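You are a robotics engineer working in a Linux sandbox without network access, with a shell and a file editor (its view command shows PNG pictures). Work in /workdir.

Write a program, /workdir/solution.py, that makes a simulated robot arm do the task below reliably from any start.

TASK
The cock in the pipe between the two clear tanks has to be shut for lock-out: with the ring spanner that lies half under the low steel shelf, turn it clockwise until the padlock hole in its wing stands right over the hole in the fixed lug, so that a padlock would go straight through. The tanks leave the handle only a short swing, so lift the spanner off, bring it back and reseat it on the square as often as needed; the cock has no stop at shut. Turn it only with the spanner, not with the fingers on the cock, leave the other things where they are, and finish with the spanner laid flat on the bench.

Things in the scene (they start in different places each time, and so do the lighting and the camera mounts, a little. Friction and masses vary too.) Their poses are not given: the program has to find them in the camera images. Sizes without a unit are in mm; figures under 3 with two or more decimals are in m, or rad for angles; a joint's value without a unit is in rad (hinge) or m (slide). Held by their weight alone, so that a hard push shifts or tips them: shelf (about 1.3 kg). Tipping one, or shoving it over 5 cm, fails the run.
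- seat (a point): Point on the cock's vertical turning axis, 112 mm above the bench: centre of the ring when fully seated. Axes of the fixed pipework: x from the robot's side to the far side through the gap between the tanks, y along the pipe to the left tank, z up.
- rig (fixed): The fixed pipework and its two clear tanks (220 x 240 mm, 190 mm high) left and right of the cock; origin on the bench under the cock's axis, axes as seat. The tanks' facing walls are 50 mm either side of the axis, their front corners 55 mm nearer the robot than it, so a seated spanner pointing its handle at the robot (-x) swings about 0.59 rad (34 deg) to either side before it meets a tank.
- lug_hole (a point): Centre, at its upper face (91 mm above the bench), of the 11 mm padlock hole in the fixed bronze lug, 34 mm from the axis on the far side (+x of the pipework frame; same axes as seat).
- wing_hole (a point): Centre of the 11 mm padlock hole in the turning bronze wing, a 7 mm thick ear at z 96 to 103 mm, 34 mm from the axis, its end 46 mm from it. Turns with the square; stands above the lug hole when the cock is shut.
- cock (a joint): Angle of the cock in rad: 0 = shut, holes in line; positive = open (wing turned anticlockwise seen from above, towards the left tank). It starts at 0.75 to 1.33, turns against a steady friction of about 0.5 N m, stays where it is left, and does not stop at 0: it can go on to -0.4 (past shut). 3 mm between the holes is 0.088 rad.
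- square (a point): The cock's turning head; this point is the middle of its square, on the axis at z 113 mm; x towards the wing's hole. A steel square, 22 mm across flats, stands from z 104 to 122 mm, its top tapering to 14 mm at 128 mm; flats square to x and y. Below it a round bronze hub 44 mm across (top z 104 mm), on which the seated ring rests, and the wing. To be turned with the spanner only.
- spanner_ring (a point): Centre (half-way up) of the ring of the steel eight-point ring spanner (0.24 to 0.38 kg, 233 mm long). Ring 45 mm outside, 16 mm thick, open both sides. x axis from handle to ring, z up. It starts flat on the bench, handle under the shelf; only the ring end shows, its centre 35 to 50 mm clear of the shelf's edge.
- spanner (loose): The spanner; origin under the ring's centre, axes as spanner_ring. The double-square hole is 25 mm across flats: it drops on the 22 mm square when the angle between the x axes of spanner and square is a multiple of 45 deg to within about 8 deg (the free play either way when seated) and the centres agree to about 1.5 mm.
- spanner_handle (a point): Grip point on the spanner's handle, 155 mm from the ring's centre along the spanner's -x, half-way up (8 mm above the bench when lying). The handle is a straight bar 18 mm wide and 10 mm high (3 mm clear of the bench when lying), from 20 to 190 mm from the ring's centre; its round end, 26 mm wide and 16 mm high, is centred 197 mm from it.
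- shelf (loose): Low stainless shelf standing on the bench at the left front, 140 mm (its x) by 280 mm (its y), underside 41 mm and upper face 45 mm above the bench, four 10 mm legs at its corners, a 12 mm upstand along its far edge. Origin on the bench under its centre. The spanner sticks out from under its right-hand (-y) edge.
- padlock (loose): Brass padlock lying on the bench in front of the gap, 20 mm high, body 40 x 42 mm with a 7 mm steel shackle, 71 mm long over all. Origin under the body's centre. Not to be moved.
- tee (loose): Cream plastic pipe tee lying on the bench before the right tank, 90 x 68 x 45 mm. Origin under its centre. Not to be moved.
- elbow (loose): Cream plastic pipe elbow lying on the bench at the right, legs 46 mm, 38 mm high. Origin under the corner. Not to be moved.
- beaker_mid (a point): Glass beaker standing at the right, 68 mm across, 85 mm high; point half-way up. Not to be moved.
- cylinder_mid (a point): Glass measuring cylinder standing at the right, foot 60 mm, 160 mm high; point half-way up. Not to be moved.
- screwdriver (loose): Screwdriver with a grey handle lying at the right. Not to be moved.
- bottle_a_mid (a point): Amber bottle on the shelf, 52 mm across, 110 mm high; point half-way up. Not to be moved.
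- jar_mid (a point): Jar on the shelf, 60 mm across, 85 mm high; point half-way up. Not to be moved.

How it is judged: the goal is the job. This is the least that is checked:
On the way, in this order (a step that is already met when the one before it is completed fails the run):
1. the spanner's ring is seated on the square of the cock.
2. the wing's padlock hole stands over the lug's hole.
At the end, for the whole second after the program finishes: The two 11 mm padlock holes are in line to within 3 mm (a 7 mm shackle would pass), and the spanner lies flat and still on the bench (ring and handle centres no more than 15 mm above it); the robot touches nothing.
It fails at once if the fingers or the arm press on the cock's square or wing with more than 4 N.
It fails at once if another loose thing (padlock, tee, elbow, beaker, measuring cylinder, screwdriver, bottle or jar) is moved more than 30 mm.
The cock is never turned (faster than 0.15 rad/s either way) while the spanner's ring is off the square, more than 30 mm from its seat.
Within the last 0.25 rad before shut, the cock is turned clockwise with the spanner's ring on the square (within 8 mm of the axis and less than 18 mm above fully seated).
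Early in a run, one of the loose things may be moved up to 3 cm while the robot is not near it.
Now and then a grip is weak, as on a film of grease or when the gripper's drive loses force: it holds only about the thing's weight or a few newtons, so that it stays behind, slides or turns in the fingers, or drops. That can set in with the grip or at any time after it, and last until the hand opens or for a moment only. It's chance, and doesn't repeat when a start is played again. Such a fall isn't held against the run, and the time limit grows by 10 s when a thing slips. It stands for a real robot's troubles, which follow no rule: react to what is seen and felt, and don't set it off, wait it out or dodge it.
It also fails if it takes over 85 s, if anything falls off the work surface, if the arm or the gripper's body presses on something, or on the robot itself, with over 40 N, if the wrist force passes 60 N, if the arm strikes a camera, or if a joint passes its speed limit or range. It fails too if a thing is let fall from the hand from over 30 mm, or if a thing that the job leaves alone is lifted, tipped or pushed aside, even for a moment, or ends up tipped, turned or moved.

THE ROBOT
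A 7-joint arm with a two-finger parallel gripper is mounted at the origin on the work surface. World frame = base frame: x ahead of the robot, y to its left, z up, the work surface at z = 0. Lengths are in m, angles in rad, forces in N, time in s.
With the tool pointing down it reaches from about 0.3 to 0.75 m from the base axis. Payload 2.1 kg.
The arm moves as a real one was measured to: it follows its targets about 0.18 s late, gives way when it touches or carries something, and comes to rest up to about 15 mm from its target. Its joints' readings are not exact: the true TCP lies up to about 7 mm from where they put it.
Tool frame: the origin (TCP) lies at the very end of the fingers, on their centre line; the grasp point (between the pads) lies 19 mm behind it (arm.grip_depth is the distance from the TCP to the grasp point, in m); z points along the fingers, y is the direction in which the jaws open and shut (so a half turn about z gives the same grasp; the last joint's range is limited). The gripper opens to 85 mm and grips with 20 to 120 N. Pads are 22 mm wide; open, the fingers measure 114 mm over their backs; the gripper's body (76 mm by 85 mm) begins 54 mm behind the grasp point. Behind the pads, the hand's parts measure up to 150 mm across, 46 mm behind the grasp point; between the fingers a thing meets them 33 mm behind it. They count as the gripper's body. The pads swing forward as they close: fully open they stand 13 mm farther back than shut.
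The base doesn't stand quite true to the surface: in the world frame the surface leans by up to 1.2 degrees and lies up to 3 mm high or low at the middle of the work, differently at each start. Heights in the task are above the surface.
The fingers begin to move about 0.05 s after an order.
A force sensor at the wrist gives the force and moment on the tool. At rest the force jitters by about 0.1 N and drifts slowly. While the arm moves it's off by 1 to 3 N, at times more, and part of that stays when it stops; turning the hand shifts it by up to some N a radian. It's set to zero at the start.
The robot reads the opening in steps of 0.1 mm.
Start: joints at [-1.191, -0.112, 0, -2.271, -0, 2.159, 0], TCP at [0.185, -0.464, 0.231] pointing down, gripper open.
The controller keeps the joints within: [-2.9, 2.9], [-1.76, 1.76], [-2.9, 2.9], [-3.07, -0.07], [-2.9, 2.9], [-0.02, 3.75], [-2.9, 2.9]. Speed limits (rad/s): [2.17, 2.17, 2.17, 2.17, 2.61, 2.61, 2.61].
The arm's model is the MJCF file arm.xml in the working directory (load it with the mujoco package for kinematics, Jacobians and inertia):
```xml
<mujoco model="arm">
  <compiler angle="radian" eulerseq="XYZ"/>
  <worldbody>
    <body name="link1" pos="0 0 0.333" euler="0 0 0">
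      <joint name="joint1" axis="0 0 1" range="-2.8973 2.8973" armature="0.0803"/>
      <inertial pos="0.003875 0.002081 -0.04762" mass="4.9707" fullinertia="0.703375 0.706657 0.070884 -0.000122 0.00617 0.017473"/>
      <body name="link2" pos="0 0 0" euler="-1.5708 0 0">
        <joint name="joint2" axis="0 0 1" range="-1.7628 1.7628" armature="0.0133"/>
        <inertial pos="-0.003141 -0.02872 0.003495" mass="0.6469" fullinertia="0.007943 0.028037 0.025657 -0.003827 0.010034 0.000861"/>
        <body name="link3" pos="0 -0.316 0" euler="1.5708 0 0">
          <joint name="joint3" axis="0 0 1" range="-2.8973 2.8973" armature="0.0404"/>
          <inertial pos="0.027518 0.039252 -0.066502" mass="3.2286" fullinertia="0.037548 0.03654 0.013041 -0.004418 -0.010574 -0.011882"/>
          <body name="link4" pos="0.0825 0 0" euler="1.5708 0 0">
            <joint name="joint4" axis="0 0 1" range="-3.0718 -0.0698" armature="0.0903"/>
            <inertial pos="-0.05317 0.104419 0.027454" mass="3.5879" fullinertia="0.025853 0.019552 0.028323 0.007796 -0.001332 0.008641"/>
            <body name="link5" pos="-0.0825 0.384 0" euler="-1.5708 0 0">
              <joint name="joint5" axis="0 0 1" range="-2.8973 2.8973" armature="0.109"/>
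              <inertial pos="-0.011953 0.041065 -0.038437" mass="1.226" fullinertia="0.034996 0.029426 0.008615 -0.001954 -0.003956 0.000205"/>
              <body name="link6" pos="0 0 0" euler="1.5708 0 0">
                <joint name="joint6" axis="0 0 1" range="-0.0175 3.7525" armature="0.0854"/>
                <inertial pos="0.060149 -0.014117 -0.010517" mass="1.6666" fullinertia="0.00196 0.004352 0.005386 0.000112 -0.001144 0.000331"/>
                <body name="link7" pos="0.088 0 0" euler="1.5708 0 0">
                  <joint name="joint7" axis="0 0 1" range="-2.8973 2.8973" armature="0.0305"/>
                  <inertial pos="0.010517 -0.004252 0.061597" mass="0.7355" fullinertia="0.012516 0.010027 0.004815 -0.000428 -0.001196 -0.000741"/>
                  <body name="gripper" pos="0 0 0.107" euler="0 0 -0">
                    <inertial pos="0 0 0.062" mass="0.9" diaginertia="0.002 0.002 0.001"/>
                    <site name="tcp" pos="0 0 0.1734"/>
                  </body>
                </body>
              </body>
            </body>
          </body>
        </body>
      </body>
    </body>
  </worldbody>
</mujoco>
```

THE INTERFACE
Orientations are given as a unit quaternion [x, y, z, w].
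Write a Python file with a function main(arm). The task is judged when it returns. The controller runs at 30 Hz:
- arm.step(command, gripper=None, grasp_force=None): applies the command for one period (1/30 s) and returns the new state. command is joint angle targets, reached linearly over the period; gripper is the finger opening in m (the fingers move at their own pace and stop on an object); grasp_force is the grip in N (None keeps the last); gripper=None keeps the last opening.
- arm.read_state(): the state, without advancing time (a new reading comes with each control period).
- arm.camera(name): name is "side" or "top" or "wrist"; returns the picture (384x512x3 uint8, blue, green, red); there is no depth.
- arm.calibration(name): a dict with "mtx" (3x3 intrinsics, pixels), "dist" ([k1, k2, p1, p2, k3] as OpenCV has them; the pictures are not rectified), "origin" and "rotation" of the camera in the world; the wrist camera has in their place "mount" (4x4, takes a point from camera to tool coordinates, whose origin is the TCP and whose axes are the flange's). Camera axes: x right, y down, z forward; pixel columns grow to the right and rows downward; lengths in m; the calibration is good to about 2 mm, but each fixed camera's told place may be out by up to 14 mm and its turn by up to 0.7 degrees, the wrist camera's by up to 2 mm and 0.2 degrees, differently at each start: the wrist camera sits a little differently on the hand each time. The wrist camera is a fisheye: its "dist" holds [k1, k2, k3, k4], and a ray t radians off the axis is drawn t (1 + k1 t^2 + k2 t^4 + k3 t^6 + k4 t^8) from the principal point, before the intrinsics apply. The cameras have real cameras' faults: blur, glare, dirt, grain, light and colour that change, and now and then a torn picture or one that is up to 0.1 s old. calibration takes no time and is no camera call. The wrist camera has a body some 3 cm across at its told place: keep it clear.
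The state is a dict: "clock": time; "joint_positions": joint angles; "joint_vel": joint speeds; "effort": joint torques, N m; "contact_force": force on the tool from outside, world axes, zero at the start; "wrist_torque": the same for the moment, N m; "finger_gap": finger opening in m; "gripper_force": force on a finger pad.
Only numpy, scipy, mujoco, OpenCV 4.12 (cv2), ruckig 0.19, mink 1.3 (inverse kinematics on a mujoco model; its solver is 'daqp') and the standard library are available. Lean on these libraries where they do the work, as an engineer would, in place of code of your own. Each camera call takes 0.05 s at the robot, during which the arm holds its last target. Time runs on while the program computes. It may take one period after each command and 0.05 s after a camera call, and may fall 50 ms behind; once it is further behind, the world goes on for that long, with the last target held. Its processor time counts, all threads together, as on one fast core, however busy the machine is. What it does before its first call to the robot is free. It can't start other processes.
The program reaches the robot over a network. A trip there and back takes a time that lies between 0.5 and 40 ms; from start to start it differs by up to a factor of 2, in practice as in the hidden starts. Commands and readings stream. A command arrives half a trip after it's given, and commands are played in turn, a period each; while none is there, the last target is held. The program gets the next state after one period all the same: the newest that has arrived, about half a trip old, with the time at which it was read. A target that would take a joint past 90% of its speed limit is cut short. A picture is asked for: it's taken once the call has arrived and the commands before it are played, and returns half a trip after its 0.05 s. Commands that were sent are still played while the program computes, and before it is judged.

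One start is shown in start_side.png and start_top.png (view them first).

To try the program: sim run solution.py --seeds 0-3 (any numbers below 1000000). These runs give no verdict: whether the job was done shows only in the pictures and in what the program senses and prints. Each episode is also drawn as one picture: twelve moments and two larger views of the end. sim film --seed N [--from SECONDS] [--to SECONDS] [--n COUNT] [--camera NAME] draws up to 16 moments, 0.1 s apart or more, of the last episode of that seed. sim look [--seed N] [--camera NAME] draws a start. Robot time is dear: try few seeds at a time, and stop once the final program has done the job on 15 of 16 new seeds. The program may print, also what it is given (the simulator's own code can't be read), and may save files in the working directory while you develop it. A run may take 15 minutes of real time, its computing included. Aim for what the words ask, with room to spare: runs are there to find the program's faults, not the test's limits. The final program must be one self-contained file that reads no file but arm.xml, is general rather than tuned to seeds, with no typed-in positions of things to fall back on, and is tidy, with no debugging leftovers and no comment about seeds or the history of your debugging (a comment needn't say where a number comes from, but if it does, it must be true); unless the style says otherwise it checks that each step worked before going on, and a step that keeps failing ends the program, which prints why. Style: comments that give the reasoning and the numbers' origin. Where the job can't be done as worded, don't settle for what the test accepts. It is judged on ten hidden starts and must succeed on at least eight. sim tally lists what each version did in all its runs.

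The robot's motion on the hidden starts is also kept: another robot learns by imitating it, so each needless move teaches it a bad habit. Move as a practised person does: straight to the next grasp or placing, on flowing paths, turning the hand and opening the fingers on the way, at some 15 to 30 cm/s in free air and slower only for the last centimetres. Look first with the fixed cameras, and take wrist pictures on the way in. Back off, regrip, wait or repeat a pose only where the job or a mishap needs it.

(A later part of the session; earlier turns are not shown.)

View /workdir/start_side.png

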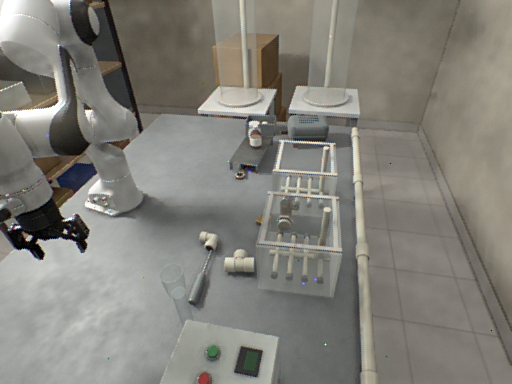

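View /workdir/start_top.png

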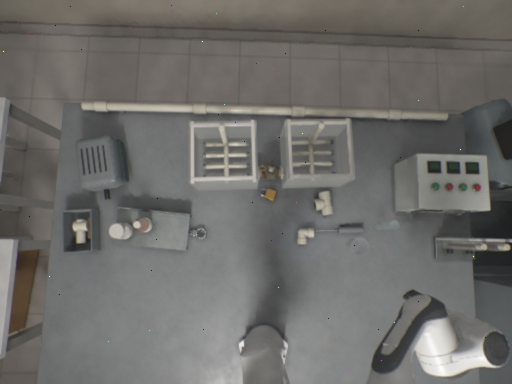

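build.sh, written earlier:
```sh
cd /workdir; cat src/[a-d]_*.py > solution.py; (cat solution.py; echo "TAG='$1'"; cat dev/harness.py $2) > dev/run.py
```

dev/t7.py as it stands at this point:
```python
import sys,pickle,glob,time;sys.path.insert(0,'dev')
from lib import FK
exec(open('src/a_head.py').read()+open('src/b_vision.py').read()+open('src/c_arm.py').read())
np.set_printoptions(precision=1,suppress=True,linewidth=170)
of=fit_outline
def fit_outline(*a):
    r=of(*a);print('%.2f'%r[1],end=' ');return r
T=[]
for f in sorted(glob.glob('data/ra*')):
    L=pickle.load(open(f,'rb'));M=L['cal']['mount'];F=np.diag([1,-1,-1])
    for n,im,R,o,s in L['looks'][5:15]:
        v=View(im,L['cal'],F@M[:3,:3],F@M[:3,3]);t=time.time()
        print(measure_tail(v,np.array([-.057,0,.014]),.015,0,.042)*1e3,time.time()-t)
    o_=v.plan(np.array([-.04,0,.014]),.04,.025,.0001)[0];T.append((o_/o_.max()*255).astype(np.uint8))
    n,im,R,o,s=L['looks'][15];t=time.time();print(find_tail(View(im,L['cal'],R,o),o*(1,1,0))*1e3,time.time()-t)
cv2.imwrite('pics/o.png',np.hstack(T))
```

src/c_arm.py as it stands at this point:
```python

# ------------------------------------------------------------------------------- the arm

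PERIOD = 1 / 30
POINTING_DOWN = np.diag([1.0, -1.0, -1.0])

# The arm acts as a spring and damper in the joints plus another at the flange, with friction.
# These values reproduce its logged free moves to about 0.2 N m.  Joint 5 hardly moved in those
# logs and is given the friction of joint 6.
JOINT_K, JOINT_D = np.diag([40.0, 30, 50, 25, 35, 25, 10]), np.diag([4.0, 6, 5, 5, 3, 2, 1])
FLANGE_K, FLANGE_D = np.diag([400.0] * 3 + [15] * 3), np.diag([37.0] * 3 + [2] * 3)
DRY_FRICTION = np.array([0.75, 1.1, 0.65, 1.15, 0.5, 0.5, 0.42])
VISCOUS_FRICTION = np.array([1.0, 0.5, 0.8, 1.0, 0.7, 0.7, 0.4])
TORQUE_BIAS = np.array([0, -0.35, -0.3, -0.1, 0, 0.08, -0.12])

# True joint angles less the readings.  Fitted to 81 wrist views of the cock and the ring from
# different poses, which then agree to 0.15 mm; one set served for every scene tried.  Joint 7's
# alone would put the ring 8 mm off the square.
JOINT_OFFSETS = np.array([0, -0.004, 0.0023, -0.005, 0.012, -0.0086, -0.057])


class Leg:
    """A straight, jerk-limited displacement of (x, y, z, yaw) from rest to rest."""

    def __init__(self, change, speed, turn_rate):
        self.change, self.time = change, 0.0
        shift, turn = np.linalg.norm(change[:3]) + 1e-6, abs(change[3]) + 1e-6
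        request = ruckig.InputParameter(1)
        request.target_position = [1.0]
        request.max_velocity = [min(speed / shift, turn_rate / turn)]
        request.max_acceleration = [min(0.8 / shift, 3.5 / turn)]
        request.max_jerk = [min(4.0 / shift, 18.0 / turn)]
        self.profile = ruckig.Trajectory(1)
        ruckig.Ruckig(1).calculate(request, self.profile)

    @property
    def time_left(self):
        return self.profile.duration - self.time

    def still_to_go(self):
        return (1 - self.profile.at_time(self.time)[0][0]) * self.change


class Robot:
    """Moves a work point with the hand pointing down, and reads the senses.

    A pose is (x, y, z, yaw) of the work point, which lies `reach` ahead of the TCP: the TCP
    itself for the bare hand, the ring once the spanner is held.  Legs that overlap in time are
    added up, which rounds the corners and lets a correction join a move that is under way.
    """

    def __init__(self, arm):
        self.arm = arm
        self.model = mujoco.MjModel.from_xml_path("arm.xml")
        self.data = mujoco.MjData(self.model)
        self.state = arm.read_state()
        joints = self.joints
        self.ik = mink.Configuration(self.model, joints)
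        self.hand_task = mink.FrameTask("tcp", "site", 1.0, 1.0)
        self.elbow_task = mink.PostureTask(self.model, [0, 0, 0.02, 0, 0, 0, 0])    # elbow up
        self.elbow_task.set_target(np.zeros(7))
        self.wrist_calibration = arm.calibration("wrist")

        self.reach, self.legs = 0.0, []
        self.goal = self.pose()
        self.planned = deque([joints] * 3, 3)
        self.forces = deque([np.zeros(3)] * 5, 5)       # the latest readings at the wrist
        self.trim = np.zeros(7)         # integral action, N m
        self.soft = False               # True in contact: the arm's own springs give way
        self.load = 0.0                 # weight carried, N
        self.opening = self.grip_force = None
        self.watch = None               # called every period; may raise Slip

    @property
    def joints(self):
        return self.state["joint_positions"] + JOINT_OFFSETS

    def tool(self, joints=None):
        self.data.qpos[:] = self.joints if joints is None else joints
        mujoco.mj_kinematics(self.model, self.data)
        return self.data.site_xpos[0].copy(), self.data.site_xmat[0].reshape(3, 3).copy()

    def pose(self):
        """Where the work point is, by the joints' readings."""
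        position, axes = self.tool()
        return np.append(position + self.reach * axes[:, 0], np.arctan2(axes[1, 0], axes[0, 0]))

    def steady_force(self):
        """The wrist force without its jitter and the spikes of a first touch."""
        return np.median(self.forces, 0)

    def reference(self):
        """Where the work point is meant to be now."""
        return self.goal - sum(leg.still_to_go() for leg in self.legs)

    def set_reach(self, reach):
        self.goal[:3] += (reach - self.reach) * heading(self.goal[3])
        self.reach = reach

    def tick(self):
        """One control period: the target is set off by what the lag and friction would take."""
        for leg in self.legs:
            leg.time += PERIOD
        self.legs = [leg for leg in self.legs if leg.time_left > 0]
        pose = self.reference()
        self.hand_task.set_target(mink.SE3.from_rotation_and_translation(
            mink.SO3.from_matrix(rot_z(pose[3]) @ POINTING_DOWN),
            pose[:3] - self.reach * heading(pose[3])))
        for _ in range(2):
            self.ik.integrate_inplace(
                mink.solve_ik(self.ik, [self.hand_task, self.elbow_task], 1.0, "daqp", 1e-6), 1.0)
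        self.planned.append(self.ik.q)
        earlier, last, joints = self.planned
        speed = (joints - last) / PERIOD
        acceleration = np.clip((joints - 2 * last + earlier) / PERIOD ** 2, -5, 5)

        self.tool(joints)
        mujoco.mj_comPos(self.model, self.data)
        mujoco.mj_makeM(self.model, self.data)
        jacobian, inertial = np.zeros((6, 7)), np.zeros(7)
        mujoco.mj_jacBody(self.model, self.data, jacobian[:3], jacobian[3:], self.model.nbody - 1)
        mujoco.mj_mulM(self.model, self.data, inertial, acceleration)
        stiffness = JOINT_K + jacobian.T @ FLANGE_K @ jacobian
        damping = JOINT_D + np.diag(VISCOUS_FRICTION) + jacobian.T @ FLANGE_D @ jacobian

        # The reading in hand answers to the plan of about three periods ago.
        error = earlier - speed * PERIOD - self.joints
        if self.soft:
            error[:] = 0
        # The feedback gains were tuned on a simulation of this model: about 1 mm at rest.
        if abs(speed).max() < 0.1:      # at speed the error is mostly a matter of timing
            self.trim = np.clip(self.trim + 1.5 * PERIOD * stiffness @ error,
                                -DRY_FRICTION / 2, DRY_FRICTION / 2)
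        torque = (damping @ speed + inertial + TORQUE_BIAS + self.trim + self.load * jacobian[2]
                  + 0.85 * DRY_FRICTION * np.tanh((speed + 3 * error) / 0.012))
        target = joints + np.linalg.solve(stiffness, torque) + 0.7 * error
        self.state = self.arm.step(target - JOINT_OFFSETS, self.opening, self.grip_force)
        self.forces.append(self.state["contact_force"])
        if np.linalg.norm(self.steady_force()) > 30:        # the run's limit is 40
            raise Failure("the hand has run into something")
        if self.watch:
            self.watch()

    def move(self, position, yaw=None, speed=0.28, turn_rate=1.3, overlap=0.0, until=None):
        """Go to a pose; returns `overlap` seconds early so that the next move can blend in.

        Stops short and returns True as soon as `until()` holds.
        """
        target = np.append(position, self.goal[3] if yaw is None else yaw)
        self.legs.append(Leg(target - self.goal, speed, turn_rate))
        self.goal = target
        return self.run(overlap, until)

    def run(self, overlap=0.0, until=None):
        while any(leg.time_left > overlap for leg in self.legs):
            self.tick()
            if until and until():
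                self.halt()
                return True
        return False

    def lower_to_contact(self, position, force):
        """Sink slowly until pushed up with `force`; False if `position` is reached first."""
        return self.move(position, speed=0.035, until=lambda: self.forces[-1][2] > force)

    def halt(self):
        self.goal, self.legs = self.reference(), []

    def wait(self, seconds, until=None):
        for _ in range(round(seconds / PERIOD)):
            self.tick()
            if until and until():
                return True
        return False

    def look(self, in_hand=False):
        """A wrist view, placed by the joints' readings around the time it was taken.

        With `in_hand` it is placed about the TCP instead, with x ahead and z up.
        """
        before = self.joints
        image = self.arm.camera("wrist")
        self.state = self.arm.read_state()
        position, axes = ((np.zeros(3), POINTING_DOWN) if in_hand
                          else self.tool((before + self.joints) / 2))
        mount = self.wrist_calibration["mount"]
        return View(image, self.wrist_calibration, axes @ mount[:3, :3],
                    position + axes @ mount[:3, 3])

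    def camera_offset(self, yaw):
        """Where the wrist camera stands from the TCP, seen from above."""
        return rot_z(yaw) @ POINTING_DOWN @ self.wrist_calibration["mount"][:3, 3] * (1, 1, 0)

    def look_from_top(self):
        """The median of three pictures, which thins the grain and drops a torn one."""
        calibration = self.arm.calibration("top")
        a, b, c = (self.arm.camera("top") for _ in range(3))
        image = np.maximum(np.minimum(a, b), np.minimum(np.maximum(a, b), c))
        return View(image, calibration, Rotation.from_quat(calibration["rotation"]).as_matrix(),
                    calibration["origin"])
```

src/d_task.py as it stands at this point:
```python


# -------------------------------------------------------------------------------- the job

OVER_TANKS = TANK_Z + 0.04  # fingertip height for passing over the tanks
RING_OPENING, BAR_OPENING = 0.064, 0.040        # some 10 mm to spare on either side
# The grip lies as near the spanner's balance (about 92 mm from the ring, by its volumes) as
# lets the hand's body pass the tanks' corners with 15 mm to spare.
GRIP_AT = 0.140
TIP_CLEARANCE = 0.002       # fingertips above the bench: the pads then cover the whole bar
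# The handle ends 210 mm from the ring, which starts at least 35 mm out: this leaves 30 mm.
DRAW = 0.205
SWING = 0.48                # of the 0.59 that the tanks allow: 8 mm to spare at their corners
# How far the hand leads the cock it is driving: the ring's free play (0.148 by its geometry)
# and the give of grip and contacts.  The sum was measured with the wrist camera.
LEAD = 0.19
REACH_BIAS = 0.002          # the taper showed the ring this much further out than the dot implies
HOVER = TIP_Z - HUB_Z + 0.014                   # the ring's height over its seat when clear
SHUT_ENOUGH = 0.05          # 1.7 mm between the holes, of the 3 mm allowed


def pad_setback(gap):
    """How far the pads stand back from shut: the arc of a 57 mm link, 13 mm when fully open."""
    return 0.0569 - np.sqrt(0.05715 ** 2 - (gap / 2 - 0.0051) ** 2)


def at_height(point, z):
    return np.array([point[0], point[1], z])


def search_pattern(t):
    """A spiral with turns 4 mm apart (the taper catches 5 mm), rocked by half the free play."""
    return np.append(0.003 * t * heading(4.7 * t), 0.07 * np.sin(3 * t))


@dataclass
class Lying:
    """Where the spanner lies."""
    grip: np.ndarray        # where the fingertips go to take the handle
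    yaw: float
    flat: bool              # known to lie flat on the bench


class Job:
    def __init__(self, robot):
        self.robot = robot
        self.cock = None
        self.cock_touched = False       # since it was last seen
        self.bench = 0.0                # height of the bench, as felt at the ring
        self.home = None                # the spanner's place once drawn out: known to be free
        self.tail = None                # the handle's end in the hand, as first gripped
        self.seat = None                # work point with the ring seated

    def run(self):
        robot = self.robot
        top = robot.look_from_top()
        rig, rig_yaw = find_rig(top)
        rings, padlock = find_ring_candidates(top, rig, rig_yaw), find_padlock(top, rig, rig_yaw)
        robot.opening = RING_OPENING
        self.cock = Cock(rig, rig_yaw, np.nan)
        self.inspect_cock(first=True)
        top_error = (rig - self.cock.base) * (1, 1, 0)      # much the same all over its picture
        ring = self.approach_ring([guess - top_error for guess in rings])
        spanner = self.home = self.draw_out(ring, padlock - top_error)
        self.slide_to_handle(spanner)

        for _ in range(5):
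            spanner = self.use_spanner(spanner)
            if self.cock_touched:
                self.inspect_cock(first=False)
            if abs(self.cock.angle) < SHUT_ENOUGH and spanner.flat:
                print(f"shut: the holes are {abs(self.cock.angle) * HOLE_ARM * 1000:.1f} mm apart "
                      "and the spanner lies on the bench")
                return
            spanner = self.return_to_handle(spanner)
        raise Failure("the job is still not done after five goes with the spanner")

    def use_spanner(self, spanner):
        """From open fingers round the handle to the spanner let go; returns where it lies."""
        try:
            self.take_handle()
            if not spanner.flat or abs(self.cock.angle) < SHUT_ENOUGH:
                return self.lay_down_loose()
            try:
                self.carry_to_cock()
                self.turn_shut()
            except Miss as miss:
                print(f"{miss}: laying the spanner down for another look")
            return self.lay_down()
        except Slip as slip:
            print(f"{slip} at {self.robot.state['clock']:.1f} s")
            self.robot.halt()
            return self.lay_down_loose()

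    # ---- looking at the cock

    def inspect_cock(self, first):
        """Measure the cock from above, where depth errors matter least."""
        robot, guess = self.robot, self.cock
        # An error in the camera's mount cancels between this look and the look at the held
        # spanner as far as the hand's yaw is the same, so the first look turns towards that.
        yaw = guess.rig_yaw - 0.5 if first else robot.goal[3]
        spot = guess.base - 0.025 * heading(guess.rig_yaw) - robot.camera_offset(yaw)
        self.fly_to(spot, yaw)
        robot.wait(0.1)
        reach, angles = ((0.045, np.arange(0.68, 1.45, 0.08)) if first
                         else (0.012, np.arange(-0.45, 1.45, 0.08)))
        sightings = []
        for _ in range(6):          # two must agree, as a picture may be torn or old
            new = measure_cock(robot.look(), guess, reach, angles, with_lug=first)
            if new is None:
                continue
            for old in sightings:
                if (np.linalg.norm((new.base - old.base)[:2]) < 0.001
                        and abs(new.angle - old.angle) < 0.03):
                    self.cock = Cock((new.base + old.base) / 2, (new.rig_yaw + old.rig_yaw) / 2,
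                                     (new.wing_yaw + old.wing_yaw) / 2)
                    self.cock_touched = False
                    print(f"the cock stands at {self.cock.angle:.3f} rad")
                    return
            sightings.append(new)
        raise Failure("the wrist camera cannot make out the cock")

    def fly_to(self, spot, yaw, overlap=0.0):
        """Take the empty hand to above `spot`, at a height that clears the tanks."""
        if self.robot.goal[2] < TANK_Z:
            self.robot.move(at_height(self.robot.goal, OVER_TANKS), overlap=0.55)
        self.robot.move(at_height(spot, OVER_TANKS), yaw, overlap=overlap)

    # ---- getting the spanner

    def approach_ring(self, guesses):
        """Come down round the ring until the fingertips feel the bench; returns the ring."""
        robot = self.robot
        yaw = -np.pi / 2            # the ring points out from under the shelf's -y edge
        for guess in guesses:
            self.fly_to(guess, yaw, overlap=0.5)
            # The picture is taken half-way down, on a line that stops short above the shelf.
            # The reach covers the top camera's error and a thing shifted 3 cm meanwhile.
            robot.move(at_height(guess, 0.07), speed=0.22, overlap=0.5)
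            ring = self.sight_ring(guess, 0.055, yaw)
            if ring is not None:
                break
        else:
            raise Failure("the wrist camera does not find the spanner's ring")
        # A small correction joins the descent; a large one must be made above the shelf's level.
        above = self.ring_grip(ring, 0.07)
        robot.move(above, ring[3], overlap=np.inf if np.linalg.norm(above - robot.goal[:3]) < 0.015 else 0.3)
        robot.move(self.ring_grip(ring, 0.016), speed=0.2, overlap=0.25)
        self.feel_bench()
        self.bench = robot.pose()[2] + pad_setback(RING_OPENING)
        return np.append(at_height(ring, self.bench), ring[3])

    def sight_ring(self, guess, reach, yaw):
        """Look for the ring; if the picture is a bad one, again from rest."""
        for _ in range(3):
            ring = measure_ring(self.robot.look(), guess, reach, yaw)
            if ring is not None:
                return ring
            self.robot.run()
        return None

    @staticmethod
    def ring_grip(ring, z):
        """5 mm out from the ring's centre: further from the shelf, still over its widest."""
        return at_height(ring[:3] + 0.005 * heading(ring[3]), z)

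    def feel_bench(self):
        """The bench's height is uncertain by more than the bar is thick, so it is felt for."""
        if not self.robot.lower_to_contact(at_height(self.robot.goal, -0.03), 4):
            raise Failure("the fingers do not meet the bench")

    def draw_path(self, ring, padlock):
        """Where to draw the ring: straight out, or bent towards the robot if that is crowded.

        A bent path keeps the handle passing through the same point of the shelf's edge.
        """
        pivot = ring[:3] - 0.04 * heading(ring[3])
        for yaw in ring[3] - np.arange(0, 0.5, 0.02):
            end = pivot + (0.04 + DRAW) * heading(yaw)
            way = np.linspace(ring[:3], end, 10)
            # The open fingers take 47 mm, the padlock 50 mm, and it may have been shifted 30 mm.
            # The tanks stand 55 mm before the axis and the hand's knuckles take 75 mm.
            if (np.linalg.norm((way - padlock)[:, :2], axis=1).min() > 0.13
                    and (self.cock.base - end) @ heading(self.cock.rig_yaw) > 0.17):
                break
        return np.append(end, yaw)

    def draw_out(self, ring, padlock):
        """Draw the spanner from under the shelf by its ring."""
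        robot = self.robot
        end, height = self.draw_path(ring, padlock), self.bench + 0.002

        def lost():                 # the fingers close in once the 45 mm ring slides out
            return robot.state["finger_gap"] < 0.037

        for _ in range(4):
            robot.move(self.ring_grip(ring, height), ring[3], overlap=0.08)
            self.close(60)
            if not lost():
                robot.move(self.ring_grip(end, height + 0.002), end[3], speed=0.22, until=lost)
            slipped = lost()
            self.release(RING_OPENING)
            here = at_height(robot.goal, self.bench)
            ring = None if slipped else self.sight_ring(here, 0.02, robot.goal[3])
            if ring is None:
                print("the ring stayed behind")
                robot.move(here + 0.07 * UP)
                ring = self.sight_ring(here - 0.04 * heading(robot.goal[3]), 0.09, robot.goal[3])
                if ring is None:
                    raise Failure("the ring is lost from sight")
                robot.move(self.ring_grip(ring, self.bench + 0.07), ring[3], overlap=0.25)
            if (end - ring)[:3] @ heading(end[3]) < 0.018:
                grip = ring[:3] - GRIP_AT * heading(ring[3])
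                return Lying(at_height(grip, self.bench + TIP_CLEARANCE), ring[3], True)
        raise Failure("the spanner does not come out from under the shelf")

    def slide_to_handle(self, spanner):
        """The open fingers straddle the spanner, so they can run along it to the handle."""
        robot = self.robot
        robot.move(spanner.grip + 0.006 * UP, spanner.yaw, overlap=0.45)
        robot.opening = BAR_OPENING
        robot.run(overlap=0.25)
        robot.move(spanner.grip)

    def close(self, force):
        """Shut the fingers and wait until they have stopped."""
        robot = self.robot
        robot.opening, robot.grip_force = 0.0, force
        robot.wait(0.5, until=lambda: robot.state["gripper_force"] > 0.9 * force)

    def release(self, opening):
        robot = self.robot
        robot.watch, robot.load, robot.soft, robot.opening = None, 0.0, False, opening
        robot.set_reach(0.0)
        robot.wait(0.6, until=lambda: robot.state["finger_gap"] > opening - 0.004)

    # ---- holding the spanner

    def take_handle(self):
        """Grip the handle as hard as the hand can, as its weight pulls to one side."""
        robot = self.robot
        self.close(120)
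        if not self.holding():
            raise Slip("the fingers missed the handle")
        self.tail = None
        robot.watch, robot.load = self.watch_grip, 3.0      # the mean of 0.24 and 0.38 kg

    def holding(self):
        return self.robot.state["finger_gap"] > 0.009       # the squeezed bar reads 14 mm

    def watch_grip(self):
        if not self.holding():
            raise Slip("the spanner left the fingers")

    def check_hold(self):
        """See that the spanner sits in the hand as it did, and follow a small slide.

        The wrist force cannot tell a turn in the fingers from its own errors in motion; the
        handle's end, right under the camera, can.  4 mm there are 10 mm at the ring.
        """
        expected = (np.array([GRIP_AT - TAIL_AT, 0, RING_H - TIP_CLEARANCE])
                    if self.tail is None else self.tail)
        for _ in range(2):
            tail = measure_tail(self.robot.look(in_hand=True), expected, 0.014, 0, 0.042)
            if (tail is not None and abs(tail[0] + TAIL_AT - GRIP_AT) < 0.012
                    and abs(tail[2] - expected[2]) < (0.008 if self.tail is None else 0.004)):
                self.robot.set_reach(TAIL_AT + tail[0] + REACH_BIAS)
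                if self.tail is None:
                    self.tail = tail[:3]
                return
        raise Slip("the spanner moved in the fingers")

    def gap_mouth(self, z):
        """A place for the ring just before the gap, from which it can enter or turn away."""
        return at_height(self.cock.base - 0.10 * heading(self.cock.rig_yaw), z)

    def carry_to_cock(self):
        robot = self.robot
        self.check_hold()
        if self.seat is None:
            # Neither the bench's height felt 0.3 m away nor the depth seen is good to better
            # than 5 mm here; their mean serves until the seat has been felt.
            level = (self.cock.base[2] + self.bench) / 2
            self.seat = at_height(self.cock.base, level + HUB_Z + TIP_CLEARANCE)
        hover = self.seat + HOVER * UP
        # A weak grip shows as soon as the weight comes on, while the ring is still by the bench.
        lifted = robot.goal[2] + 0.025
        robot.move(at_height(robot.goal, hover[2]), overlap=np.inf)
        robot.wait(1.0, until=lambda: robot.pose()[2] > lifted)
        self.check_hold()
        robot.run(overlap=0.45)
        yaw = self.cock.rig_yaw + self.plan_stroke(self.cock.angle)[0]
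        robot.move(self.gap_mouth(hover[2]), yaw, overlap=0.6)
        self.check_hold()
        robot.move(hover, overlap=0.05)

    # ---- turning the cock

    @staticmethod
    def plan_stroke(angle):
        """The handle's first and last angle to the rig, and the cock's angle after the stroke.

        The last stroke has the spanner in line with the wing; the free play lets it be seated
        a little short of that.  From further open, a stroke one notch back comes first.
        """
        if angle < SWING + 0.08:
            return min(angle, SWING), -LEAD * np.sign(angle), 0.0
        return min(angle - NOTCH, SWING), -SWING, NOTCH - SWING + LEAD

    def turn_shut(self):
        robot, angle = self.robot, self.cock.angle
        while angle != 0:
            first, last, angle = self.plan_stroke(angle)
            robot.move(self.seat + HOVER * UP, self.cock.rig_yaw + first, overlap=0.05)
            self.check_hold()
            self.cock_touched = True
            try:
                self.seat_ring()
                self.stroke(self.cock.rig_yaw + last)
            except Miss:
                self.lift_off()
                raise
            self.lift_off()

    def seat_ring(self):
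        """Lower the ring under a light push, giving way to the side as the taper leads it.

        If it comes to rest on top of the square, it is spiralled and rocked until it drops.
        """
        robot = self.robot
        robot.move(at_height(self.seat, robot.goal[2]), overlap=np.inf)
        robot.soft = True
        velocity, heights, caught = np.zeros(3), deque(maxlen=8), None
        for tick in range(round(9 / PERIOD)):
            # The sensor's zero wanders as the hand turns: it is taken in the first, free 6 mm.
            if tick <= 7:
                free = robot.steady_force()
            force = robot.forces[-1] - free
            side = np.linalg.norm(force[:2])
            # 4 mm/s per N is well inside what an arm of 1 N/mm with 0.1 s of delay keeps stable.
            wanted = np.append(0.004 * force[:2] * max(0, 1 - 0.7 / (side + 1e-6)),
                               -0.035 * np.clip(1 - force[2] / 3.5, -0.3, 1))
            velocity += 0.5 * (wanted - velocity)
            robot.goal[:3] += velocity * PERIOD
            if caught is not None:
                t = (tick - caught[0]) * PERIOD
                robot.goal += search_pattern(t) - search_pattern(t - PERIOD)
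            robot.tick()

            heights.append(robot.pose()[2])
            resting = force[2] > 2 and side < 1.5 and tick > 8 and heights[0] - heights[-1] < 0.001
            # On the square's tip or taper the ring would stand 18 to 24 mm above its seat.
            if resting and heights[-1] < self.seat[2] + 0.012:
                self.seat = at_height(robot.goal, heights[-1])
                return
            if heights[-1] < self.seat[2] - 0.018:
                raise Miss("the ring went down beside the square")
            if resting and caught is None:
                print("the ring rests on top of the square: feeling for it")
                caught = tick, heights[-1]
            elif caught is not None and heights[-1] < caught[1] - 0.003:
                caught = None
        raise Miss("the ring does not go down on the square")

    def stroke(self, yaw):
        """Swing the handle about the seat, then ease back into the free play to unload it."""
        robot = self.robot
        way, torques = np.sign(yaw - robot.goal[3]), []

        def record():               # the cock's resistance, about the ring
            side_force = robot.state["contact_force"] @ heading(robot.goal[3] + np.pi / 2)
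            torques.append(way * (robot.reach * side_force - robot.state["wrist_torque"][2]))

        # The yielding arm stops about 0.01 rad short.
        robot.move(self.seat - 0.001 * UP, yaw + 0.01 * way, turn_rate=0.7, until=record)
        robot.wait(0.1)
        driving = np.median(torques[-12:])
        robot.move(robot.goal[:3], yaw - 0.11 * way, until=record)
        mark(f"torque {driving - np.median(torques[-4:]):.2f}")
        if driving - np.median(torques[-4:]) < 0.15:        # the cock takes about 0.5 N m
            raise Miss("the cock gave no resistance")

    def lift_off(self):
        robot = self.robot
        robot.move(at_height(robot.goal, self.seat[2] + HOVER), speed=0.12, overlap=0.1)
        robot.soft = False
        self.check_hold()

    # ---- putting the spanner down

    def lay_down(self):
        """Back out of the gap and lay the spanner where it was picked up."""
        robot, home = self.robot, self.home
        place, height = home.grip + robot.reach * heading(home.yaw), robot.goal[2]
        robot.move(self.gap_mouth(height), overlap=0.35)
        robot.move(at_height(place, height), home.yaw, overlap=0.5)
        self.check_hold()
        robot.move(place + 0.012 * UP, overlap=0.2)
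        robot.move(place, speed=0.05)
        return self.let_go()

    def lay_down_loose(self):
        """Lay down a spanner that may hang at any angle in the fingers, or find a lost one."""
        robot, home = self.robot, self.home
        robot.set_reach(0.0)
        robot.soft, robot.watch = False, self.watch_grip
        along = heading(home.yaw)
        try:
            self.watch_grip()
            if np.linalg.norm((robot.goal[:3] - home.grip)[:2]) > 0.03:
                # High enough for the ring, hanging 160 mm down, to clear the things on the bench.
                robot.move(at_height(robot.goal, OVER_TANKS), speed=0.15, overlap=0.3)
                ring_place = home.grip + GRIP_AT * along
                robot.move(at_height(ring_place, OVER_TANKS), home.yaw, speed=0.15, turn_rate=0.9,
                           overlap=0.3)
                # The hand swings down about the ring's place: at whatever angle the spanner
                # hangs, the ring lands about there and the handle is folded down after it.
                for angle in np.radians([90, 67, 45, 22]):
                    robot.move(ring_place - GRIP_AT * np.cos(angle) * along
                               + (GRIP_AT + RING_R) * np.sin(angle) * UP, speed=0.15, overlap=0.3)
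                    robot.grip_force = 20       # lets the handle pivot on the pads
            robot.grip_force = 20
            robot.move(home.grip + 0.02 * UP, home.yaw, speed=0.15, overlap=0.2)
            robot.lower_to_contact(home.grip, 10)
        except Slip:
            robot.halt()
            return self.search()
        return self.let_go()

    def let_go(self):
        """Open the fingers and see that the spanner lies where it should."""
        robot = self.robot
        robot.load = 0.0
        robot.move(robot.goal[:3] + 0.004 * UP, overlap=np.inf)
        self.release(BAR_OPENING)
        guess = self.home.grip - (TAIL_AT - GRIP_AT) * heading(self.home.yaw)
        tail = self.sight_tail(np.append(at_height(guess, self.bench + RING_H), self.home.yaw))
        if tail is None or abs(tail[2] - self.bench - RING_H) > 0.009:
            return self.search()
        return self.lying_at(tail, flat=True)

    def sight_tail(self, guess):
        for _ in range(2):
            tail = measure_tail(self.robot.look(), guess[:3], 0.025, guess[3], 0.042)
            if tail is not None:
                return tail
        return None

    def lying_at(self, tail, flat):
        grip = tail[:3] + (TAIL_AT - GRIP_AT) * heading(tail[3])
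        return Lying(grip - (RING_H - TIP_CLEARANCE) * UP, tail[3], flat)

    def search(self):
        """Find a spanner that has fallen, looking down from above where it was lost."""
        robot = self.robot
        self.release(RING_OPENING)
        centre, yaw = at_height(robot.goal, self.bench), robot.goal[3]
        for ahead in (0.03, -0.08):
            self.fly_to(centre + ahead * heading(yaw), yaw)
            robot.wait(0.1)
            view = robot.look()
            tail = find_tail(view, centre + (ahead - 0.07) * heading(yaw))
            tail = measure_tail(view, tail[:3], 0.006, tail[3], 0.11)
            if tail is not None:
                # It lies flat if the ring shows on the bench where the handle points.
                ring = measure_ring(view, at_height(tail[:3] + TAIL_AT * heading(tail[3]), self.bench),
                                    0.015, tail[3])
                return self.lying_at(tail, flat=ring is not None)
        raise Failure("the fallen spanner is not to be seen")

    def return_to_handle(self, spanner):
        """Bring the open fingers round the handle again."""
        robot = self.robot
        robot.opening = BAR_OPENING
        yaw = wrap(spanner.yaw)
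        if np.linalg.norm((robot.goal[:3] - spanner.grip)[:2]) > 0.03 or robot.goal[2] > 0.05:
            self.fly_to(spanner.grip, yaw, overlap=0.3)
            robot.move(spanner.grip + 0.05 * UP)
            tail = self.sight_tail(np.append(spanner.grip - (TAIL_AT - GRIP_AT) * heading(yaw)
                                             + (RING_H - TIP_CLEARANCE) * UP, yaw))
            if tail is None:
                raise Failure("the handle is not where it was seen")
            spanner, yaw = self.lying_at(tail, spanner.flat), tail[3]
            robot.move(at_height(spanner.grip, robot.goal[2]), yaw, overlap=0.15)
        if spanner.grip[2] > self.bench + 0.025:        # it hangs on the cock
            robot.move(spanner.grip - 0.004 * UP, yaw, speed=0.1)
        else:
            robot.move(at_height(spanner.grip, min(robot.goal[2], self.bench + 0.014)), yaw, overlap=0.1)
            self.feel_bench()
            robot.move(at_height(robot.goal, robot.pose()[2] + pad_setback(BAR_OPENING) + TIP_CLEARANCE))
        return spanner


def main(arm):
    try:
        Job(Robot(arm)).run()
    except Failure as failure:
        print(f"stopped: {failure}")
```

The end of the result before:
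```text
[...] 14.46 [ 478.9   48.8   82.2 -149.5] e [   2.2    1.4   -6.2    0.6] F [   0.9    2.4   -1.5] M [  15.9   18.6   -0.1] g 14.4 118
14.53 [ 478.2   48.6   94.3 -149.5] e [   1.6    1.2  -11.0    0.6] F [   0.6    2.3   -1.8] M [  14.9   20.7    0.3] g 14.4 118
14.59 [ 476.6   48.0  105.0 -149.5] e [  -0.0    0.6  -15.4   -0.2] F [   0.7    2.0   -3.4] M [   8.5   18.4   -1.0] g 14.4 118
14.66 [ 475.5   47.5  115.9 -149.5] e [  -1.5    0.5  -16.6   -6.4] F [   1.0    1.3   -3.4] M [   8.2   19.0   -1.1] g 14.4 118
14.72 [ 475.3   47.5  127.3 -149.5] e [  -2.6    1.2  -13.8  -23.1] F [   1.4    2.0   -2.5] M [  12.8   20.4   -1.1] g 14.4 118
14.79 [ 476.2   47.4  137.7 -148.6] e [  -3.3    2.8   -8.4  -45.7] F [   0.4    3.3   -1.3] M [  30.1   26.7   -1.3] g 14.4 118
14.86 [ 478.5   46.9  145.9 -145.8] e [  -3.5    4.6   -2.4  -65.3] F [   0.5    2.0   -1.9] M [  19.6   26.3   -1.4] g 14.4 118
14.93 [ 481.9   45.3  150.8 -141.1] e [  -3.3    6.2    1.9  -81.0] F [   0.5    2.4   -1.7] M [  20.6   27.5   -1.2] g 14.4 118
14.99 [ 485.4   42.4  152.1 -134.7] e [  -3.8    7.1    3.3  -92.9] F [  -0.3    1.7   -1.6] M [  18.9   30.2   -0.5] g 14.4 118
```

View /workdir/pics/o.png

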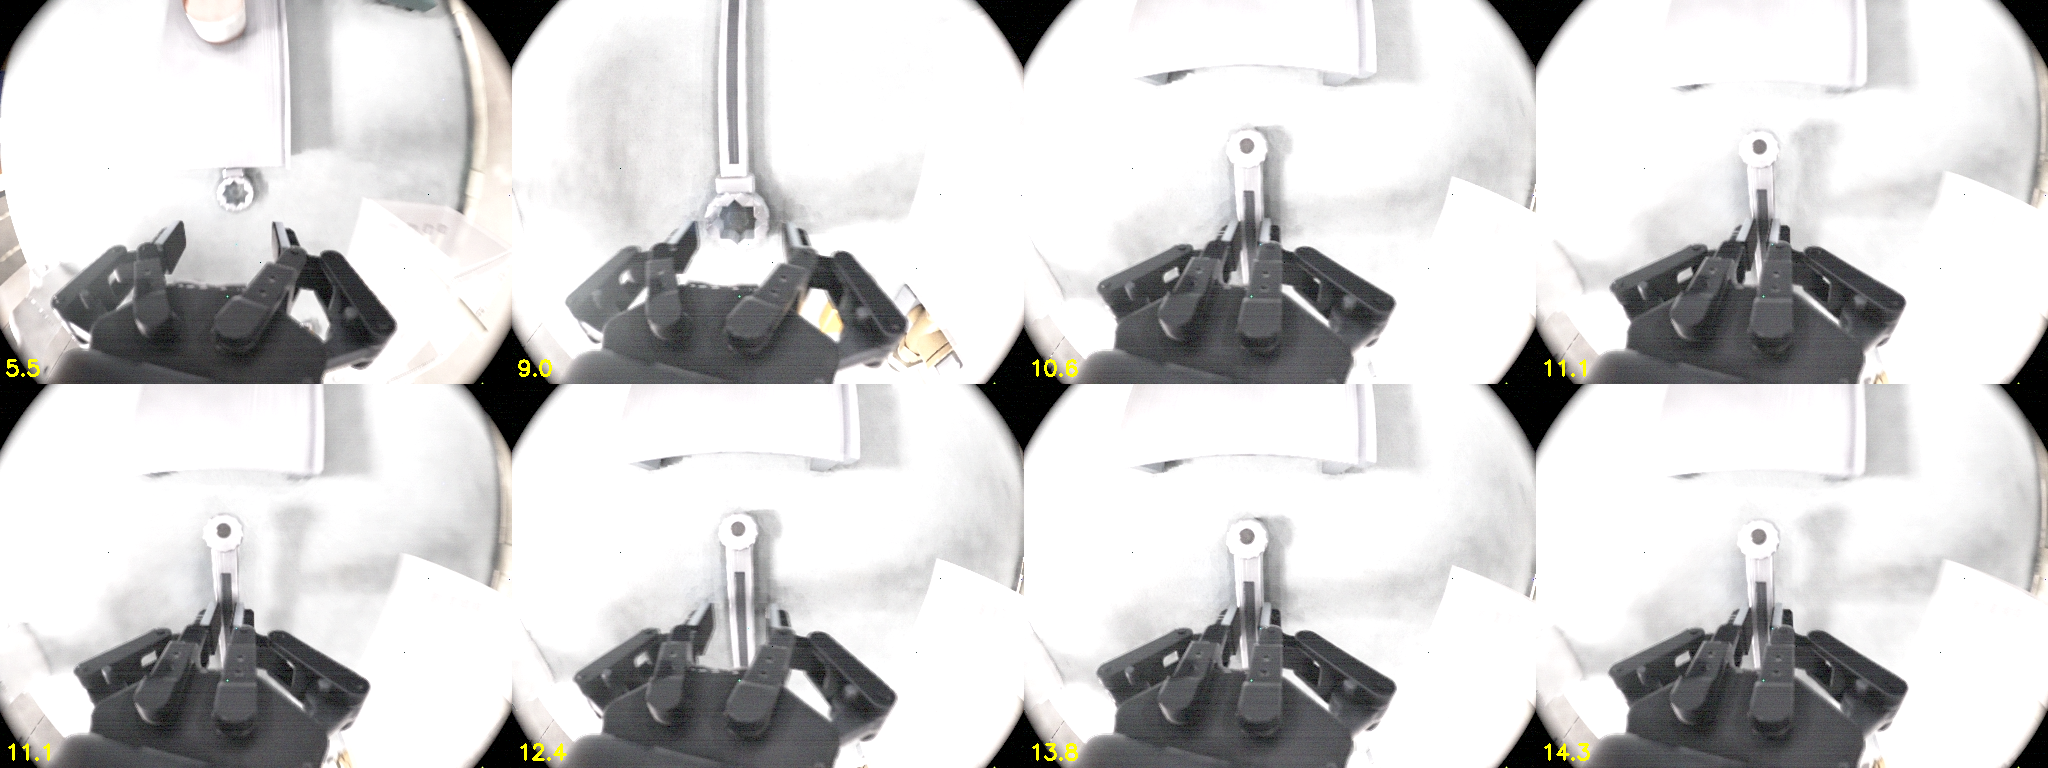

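```bash
cd /workdir; python - <<'E'
s=open('src/c_arm.py').read()
s=s.replace('''class Robot:''','''class Brake:
    """Stands in for the legs under way and runs their velocity out evenly at 1.2 m/s^2."""

    def __init__(self, velocity):
        self.velocity, self.time = velocity, 0.0
        self.duration = max(np.linalg.norm(velocity[:3]) / 1.2, abs(velocity[3]) / 5) + 1e-6

    @property
    def time_left(self):
        return self.duration - self.time

    def still_to_go(self):
        return self.velocity * self.time_left ** 2 / (2 * self.duration)


class Robot:''')
s=s.replace('''        self.goal, self.legs = self.reference(), []
''','''        """Give up the legs under way and come to rest."""
        here = self.reference()
        for leg in self.legs:
            leg.time += 1e-3
        brake = Brake((self.reference() - here) / 1e-3)
        self.goal, self.legs = here + brake.still_to_go(), [brake]
''')
s=s.replace('''        return self.move(position, speed=0.035, until=lambda: self.forces[-1][2] > force)
''','''        self.soft = True
        touched = self.move(position, speed=0.028, until=lambda: self.forces[-1][2] > force)
        self.soft = False
        return touched
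''')
open('src/c_arm.py','w').write(s)
s=open('src/d_task.py').read()
s=s.replace('''> 0.009       # the squeezed bar reads 14 mm

    def watch_grip(self):
        if not self.holding():
            raise Slip("the spanner left the fingers")
''','''> 0.004       # the squeezed bar reads 11 to 14 mm

    def watch_loss(self):
        if not self.holding():
            raise Slip("the spanner left the fingers")

    def watch_grip(self):
        """The finger gap is steady to 0.2 mm in a sound grip: any change calls for a look."""
        self.watch_loss()
        if self.tail is not None and abs(self.robot.state["finger_gap"] - self.gap) > 0.0007:
            self.check_hold()
''').replace('''                self.robot.set_reach(TAIL_AT + tail[0] + REACH_BIAS)
''','''                self.robot.set_reach(TAIL_AT + tail[0] + REACH_BIAS)
                self.gap = self.robot.state["finger_gap"]
''').replace('''        self.seat = None  ''','''        self.gap = None                 # the finger gap when the hold was last seen to be good
        self.seat = None  ''').replace('''robot.soft, robot.watch = False, self.watch_grip
        along = heading(home.yaw)
        try:
            self.watch_grip()''','''robot.soft, robot.watch = False, self.watch_loss
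        along = heading(home.yaw)
        try:
            robot.run()''').replace('''                    robot.grip_force = 20       # lets the handle pivot on the pads
            robot.grip_force = 20
''','').replace('''pad_setback(BAR_OPENING) + TIP_CLEARANCE))
''','''pad_setback(BAR_OPENING) + TIP_CLEARANCE))
            robot.wait(0.15)
''').replace("self.ring_grip(ring, 0.016), speed=0.2, overlap=0.25","self.ring_grip(ring, 0.012), speed=0.2, overlap=0.2")
open('src/d_task.py','w').write(s)
E
cat > dev/inject.py <<'E'
# development only: emulate a weak or lost grip by overriding the gripper order
_m2=main
class Faulty:
    def __init__(s,arm,spec):s.a=arm;s.spec=spec;s.t0=None;s.done=False
    def __getattr__(s,n):return getattr(s.a,n)
    def step(s,q,g,f):
        name,nth,delay,gap,dur=s.spec;t=s.a.read_state()['clock']
        if s.t0 is None and sum(m[1]==name for m in LOG['marks'])>=nth:s.t0=t+delay;print('inject',s.spec,'at',round(s.t0,1))
        if s.t0 is not None and t>s.t0 and not s.done:
            if g>0 or t>s.t0+dur:s.done=True
            else:g=gap
        return s.a.step(q,g,f)
def main(arm):
    spec=SPECS[int(arm.calibration('top')['origin'][0]*1e7%1e5)]
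    _m2(Faulty(arm,spec))
E
cat > dev/spec.py <<'E'
SPECS={6425:('stroke',1,.5,.0179,99),34347:('carry_to_cock',1,1.6,.0179,99),68366:('stroke',2,.5,.024,.5),84540:('carry_to_cock',1,1.8,.024,.3),82798:('draw_out',1,1.2,.05,.25)}
E
sh dev/build.sh d "dev/spec.py dev/inject.py"; sim run dev/run.py --seeds 0,1,2,3,6
```

```text
seed 0: ran (27.43 s)
  peaks (forces smoothed over 0.04 s; joint_speed as a share of its limit): {'wrist_N': 49.61, 'joint_speed': 0.7}
  printed:
    data/rd_06425.pkl
    the cock stands at 1.212 rad
    inject ('stroke', 1, 0.5, 0.0179, 99) at 15.8
    stopped: the hand has run into something
    5:0.80 5:0.76 4:0.72 ring-top [-3.0, -8.3] ring [460.4, 248.3, 7.6, -1504.5] cock [671.4, -53.4, 2.1, -93.4] bend 0.00 4:0.72 tail [-60.4, 1.6, 14.4] seat [1.1, 1.2, 4.0] torque 0.48 seat [1.9, 1.2, 1.3] torque 0.51
seed 1: ran (47.17 s, 0.2 s of it while the program computed)
  peaks (forces smoothed over 0.04 s; joint_speed as a share of its limit): {'wrist_N': 11.48, 'joint_speed': 0.68}
  printed:
    data/rd_34347.pkl
    the cock stands at 0.924 rad
    inject ('carry_to_cock', 1, 1.6, 0.0179, 99) at 12.4
    the spanner moved in the fingers at 13.0 s
    the fingers missed the handle at 20.7 s
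    the cock stands at 0.017 rad
    shut: the holes are 0.6 mm apart and the spanner lies on the bench
    5:0.64 5:0.64 4:0.88 ring-top [-3.6, 0.5] ring [423.3, 260.2, 4.6, -1587.0] cock [664.9, 69.7, -1.3, 95.6] bend 0.00 4:0.87 4:0.53 4:0.53 4:0.85 4:0.91 4:0.85 tail [-58.2, 0.5, 19.9] seat [0.8, 1.1, 1.5] torque 0.55 seat [0.8, 1.0, 1.1] torque 0.49 5:0.59 5:0.61
seed 2: ran (41.92 s)
  peaks (forces smoothed over 0.04 s; joint_speed as a share of its limit): {'wrist_N': 12.07, 'joint_speed': 0.71}
  printed:
    data/rd_68366.pkl
    the cock stands at 1.096 rad
    the spanner moved in the fingers at 12.8 s
    inject ('stroke', 2, 0.5, 0.024, 0.5) at 32.1
    the cock stands at 0.046 rad
    shut: the holes are 1.6 mm apart and the spanner lies on the bench
    5:0.74 5:0.76 4:0.86 ring-top [-3.7, -3.6] ring [438.8, 224.2, 4.1, -1629.4] cock [648.5, -48.2, 1.5, -79.9] bend 0.00 4:0.83 tail [-57.0, 1.7, 16.7] seat [1.2, 1.5, -0.8] torque 0.43 seat [0.1, -0.2, -0.5] torque 0.41 5:0.64 5:0.64
seed 3: ran (38.58 s, 0.25 s of it while the program computed)
  peaks (forces smoothed over 0.04 s; joint_speed as a share of its limit): {'wrist_N': 16.17, 'joint_speed': 0.71}
  printed:
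    data/rd_84540.pkl
    the cock stands at 0.798 rad
    inject ('carry_to_cock', 1, 1.8, 0.024, 0.3) at 12.5
    the spanner moved in the fingers at 13.0 s
    the cock stands at 0.009 rad
    shut: the holes are 0.3 mm apart and the spanner lies on the bench
    5:0.81 5:0.81 4:0.86 ring-top [0.3, -4.6] ring [433.0, 237.4, -0.3, -1544.8] cock [634.7, -58.0, 1.4, 10.1] bend 0.00 4:0.83 4:0.62 4:0.50 4:0.78 tail [-57.2, 1.5, 17.8] seat [0.5, 0.4, -4.2] torque 0.43 seat [0.6, -0.7, -3.3] torque 0.47 5:0.74 5:0.71
seed 6: ran (35.42 s, 0.1 s of it while the program computed)
  peaks (forces smoothed over 0.04 s; joint_speed as a share of its limit): {'wrist_N': 11.36, 'joint_speed': 0.71}
  printed:
    data/rd_82798.pkl
    the cock stands at 1.311 rad
    inject ('draw_out', 1, 1.2, 0.05, 0.25) at 7.9
    the ring stayed behind
    the cock stands at 0.010 rad
    shut: the holes are 0.3 mm apart and the spanner lies on the bench
    5:0.69 5:0.73 4:0.76 ring-top [-0.2, -4.4] ring [438.3, 241.2, 7.4, -1615.2] cock [666.5, -38.4, 0.9, -15.3] bend 0.00 4:0.91 4:0.73 tail [-62.0, 2.0, 16.5] seat [-0.2, 0.4, 4.0] torque 0.54 seat [-0.3, -1.2, 4.6] torque 0.56 5:0.55 5:0.64
seed 0 drawn, picture: /workdir/pics/film_30_0.png
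seed 1 drawn, picture: /workdir/pics/film_30_1.png
seed 2 drawn, picture: /workdir/pics/film_30_2.png
seed 3 drawn, picture: /workdir/pics/film_30_3.png
seed 6 drawn, picture: /workdir/pics/film_30_6.png
5 run
```

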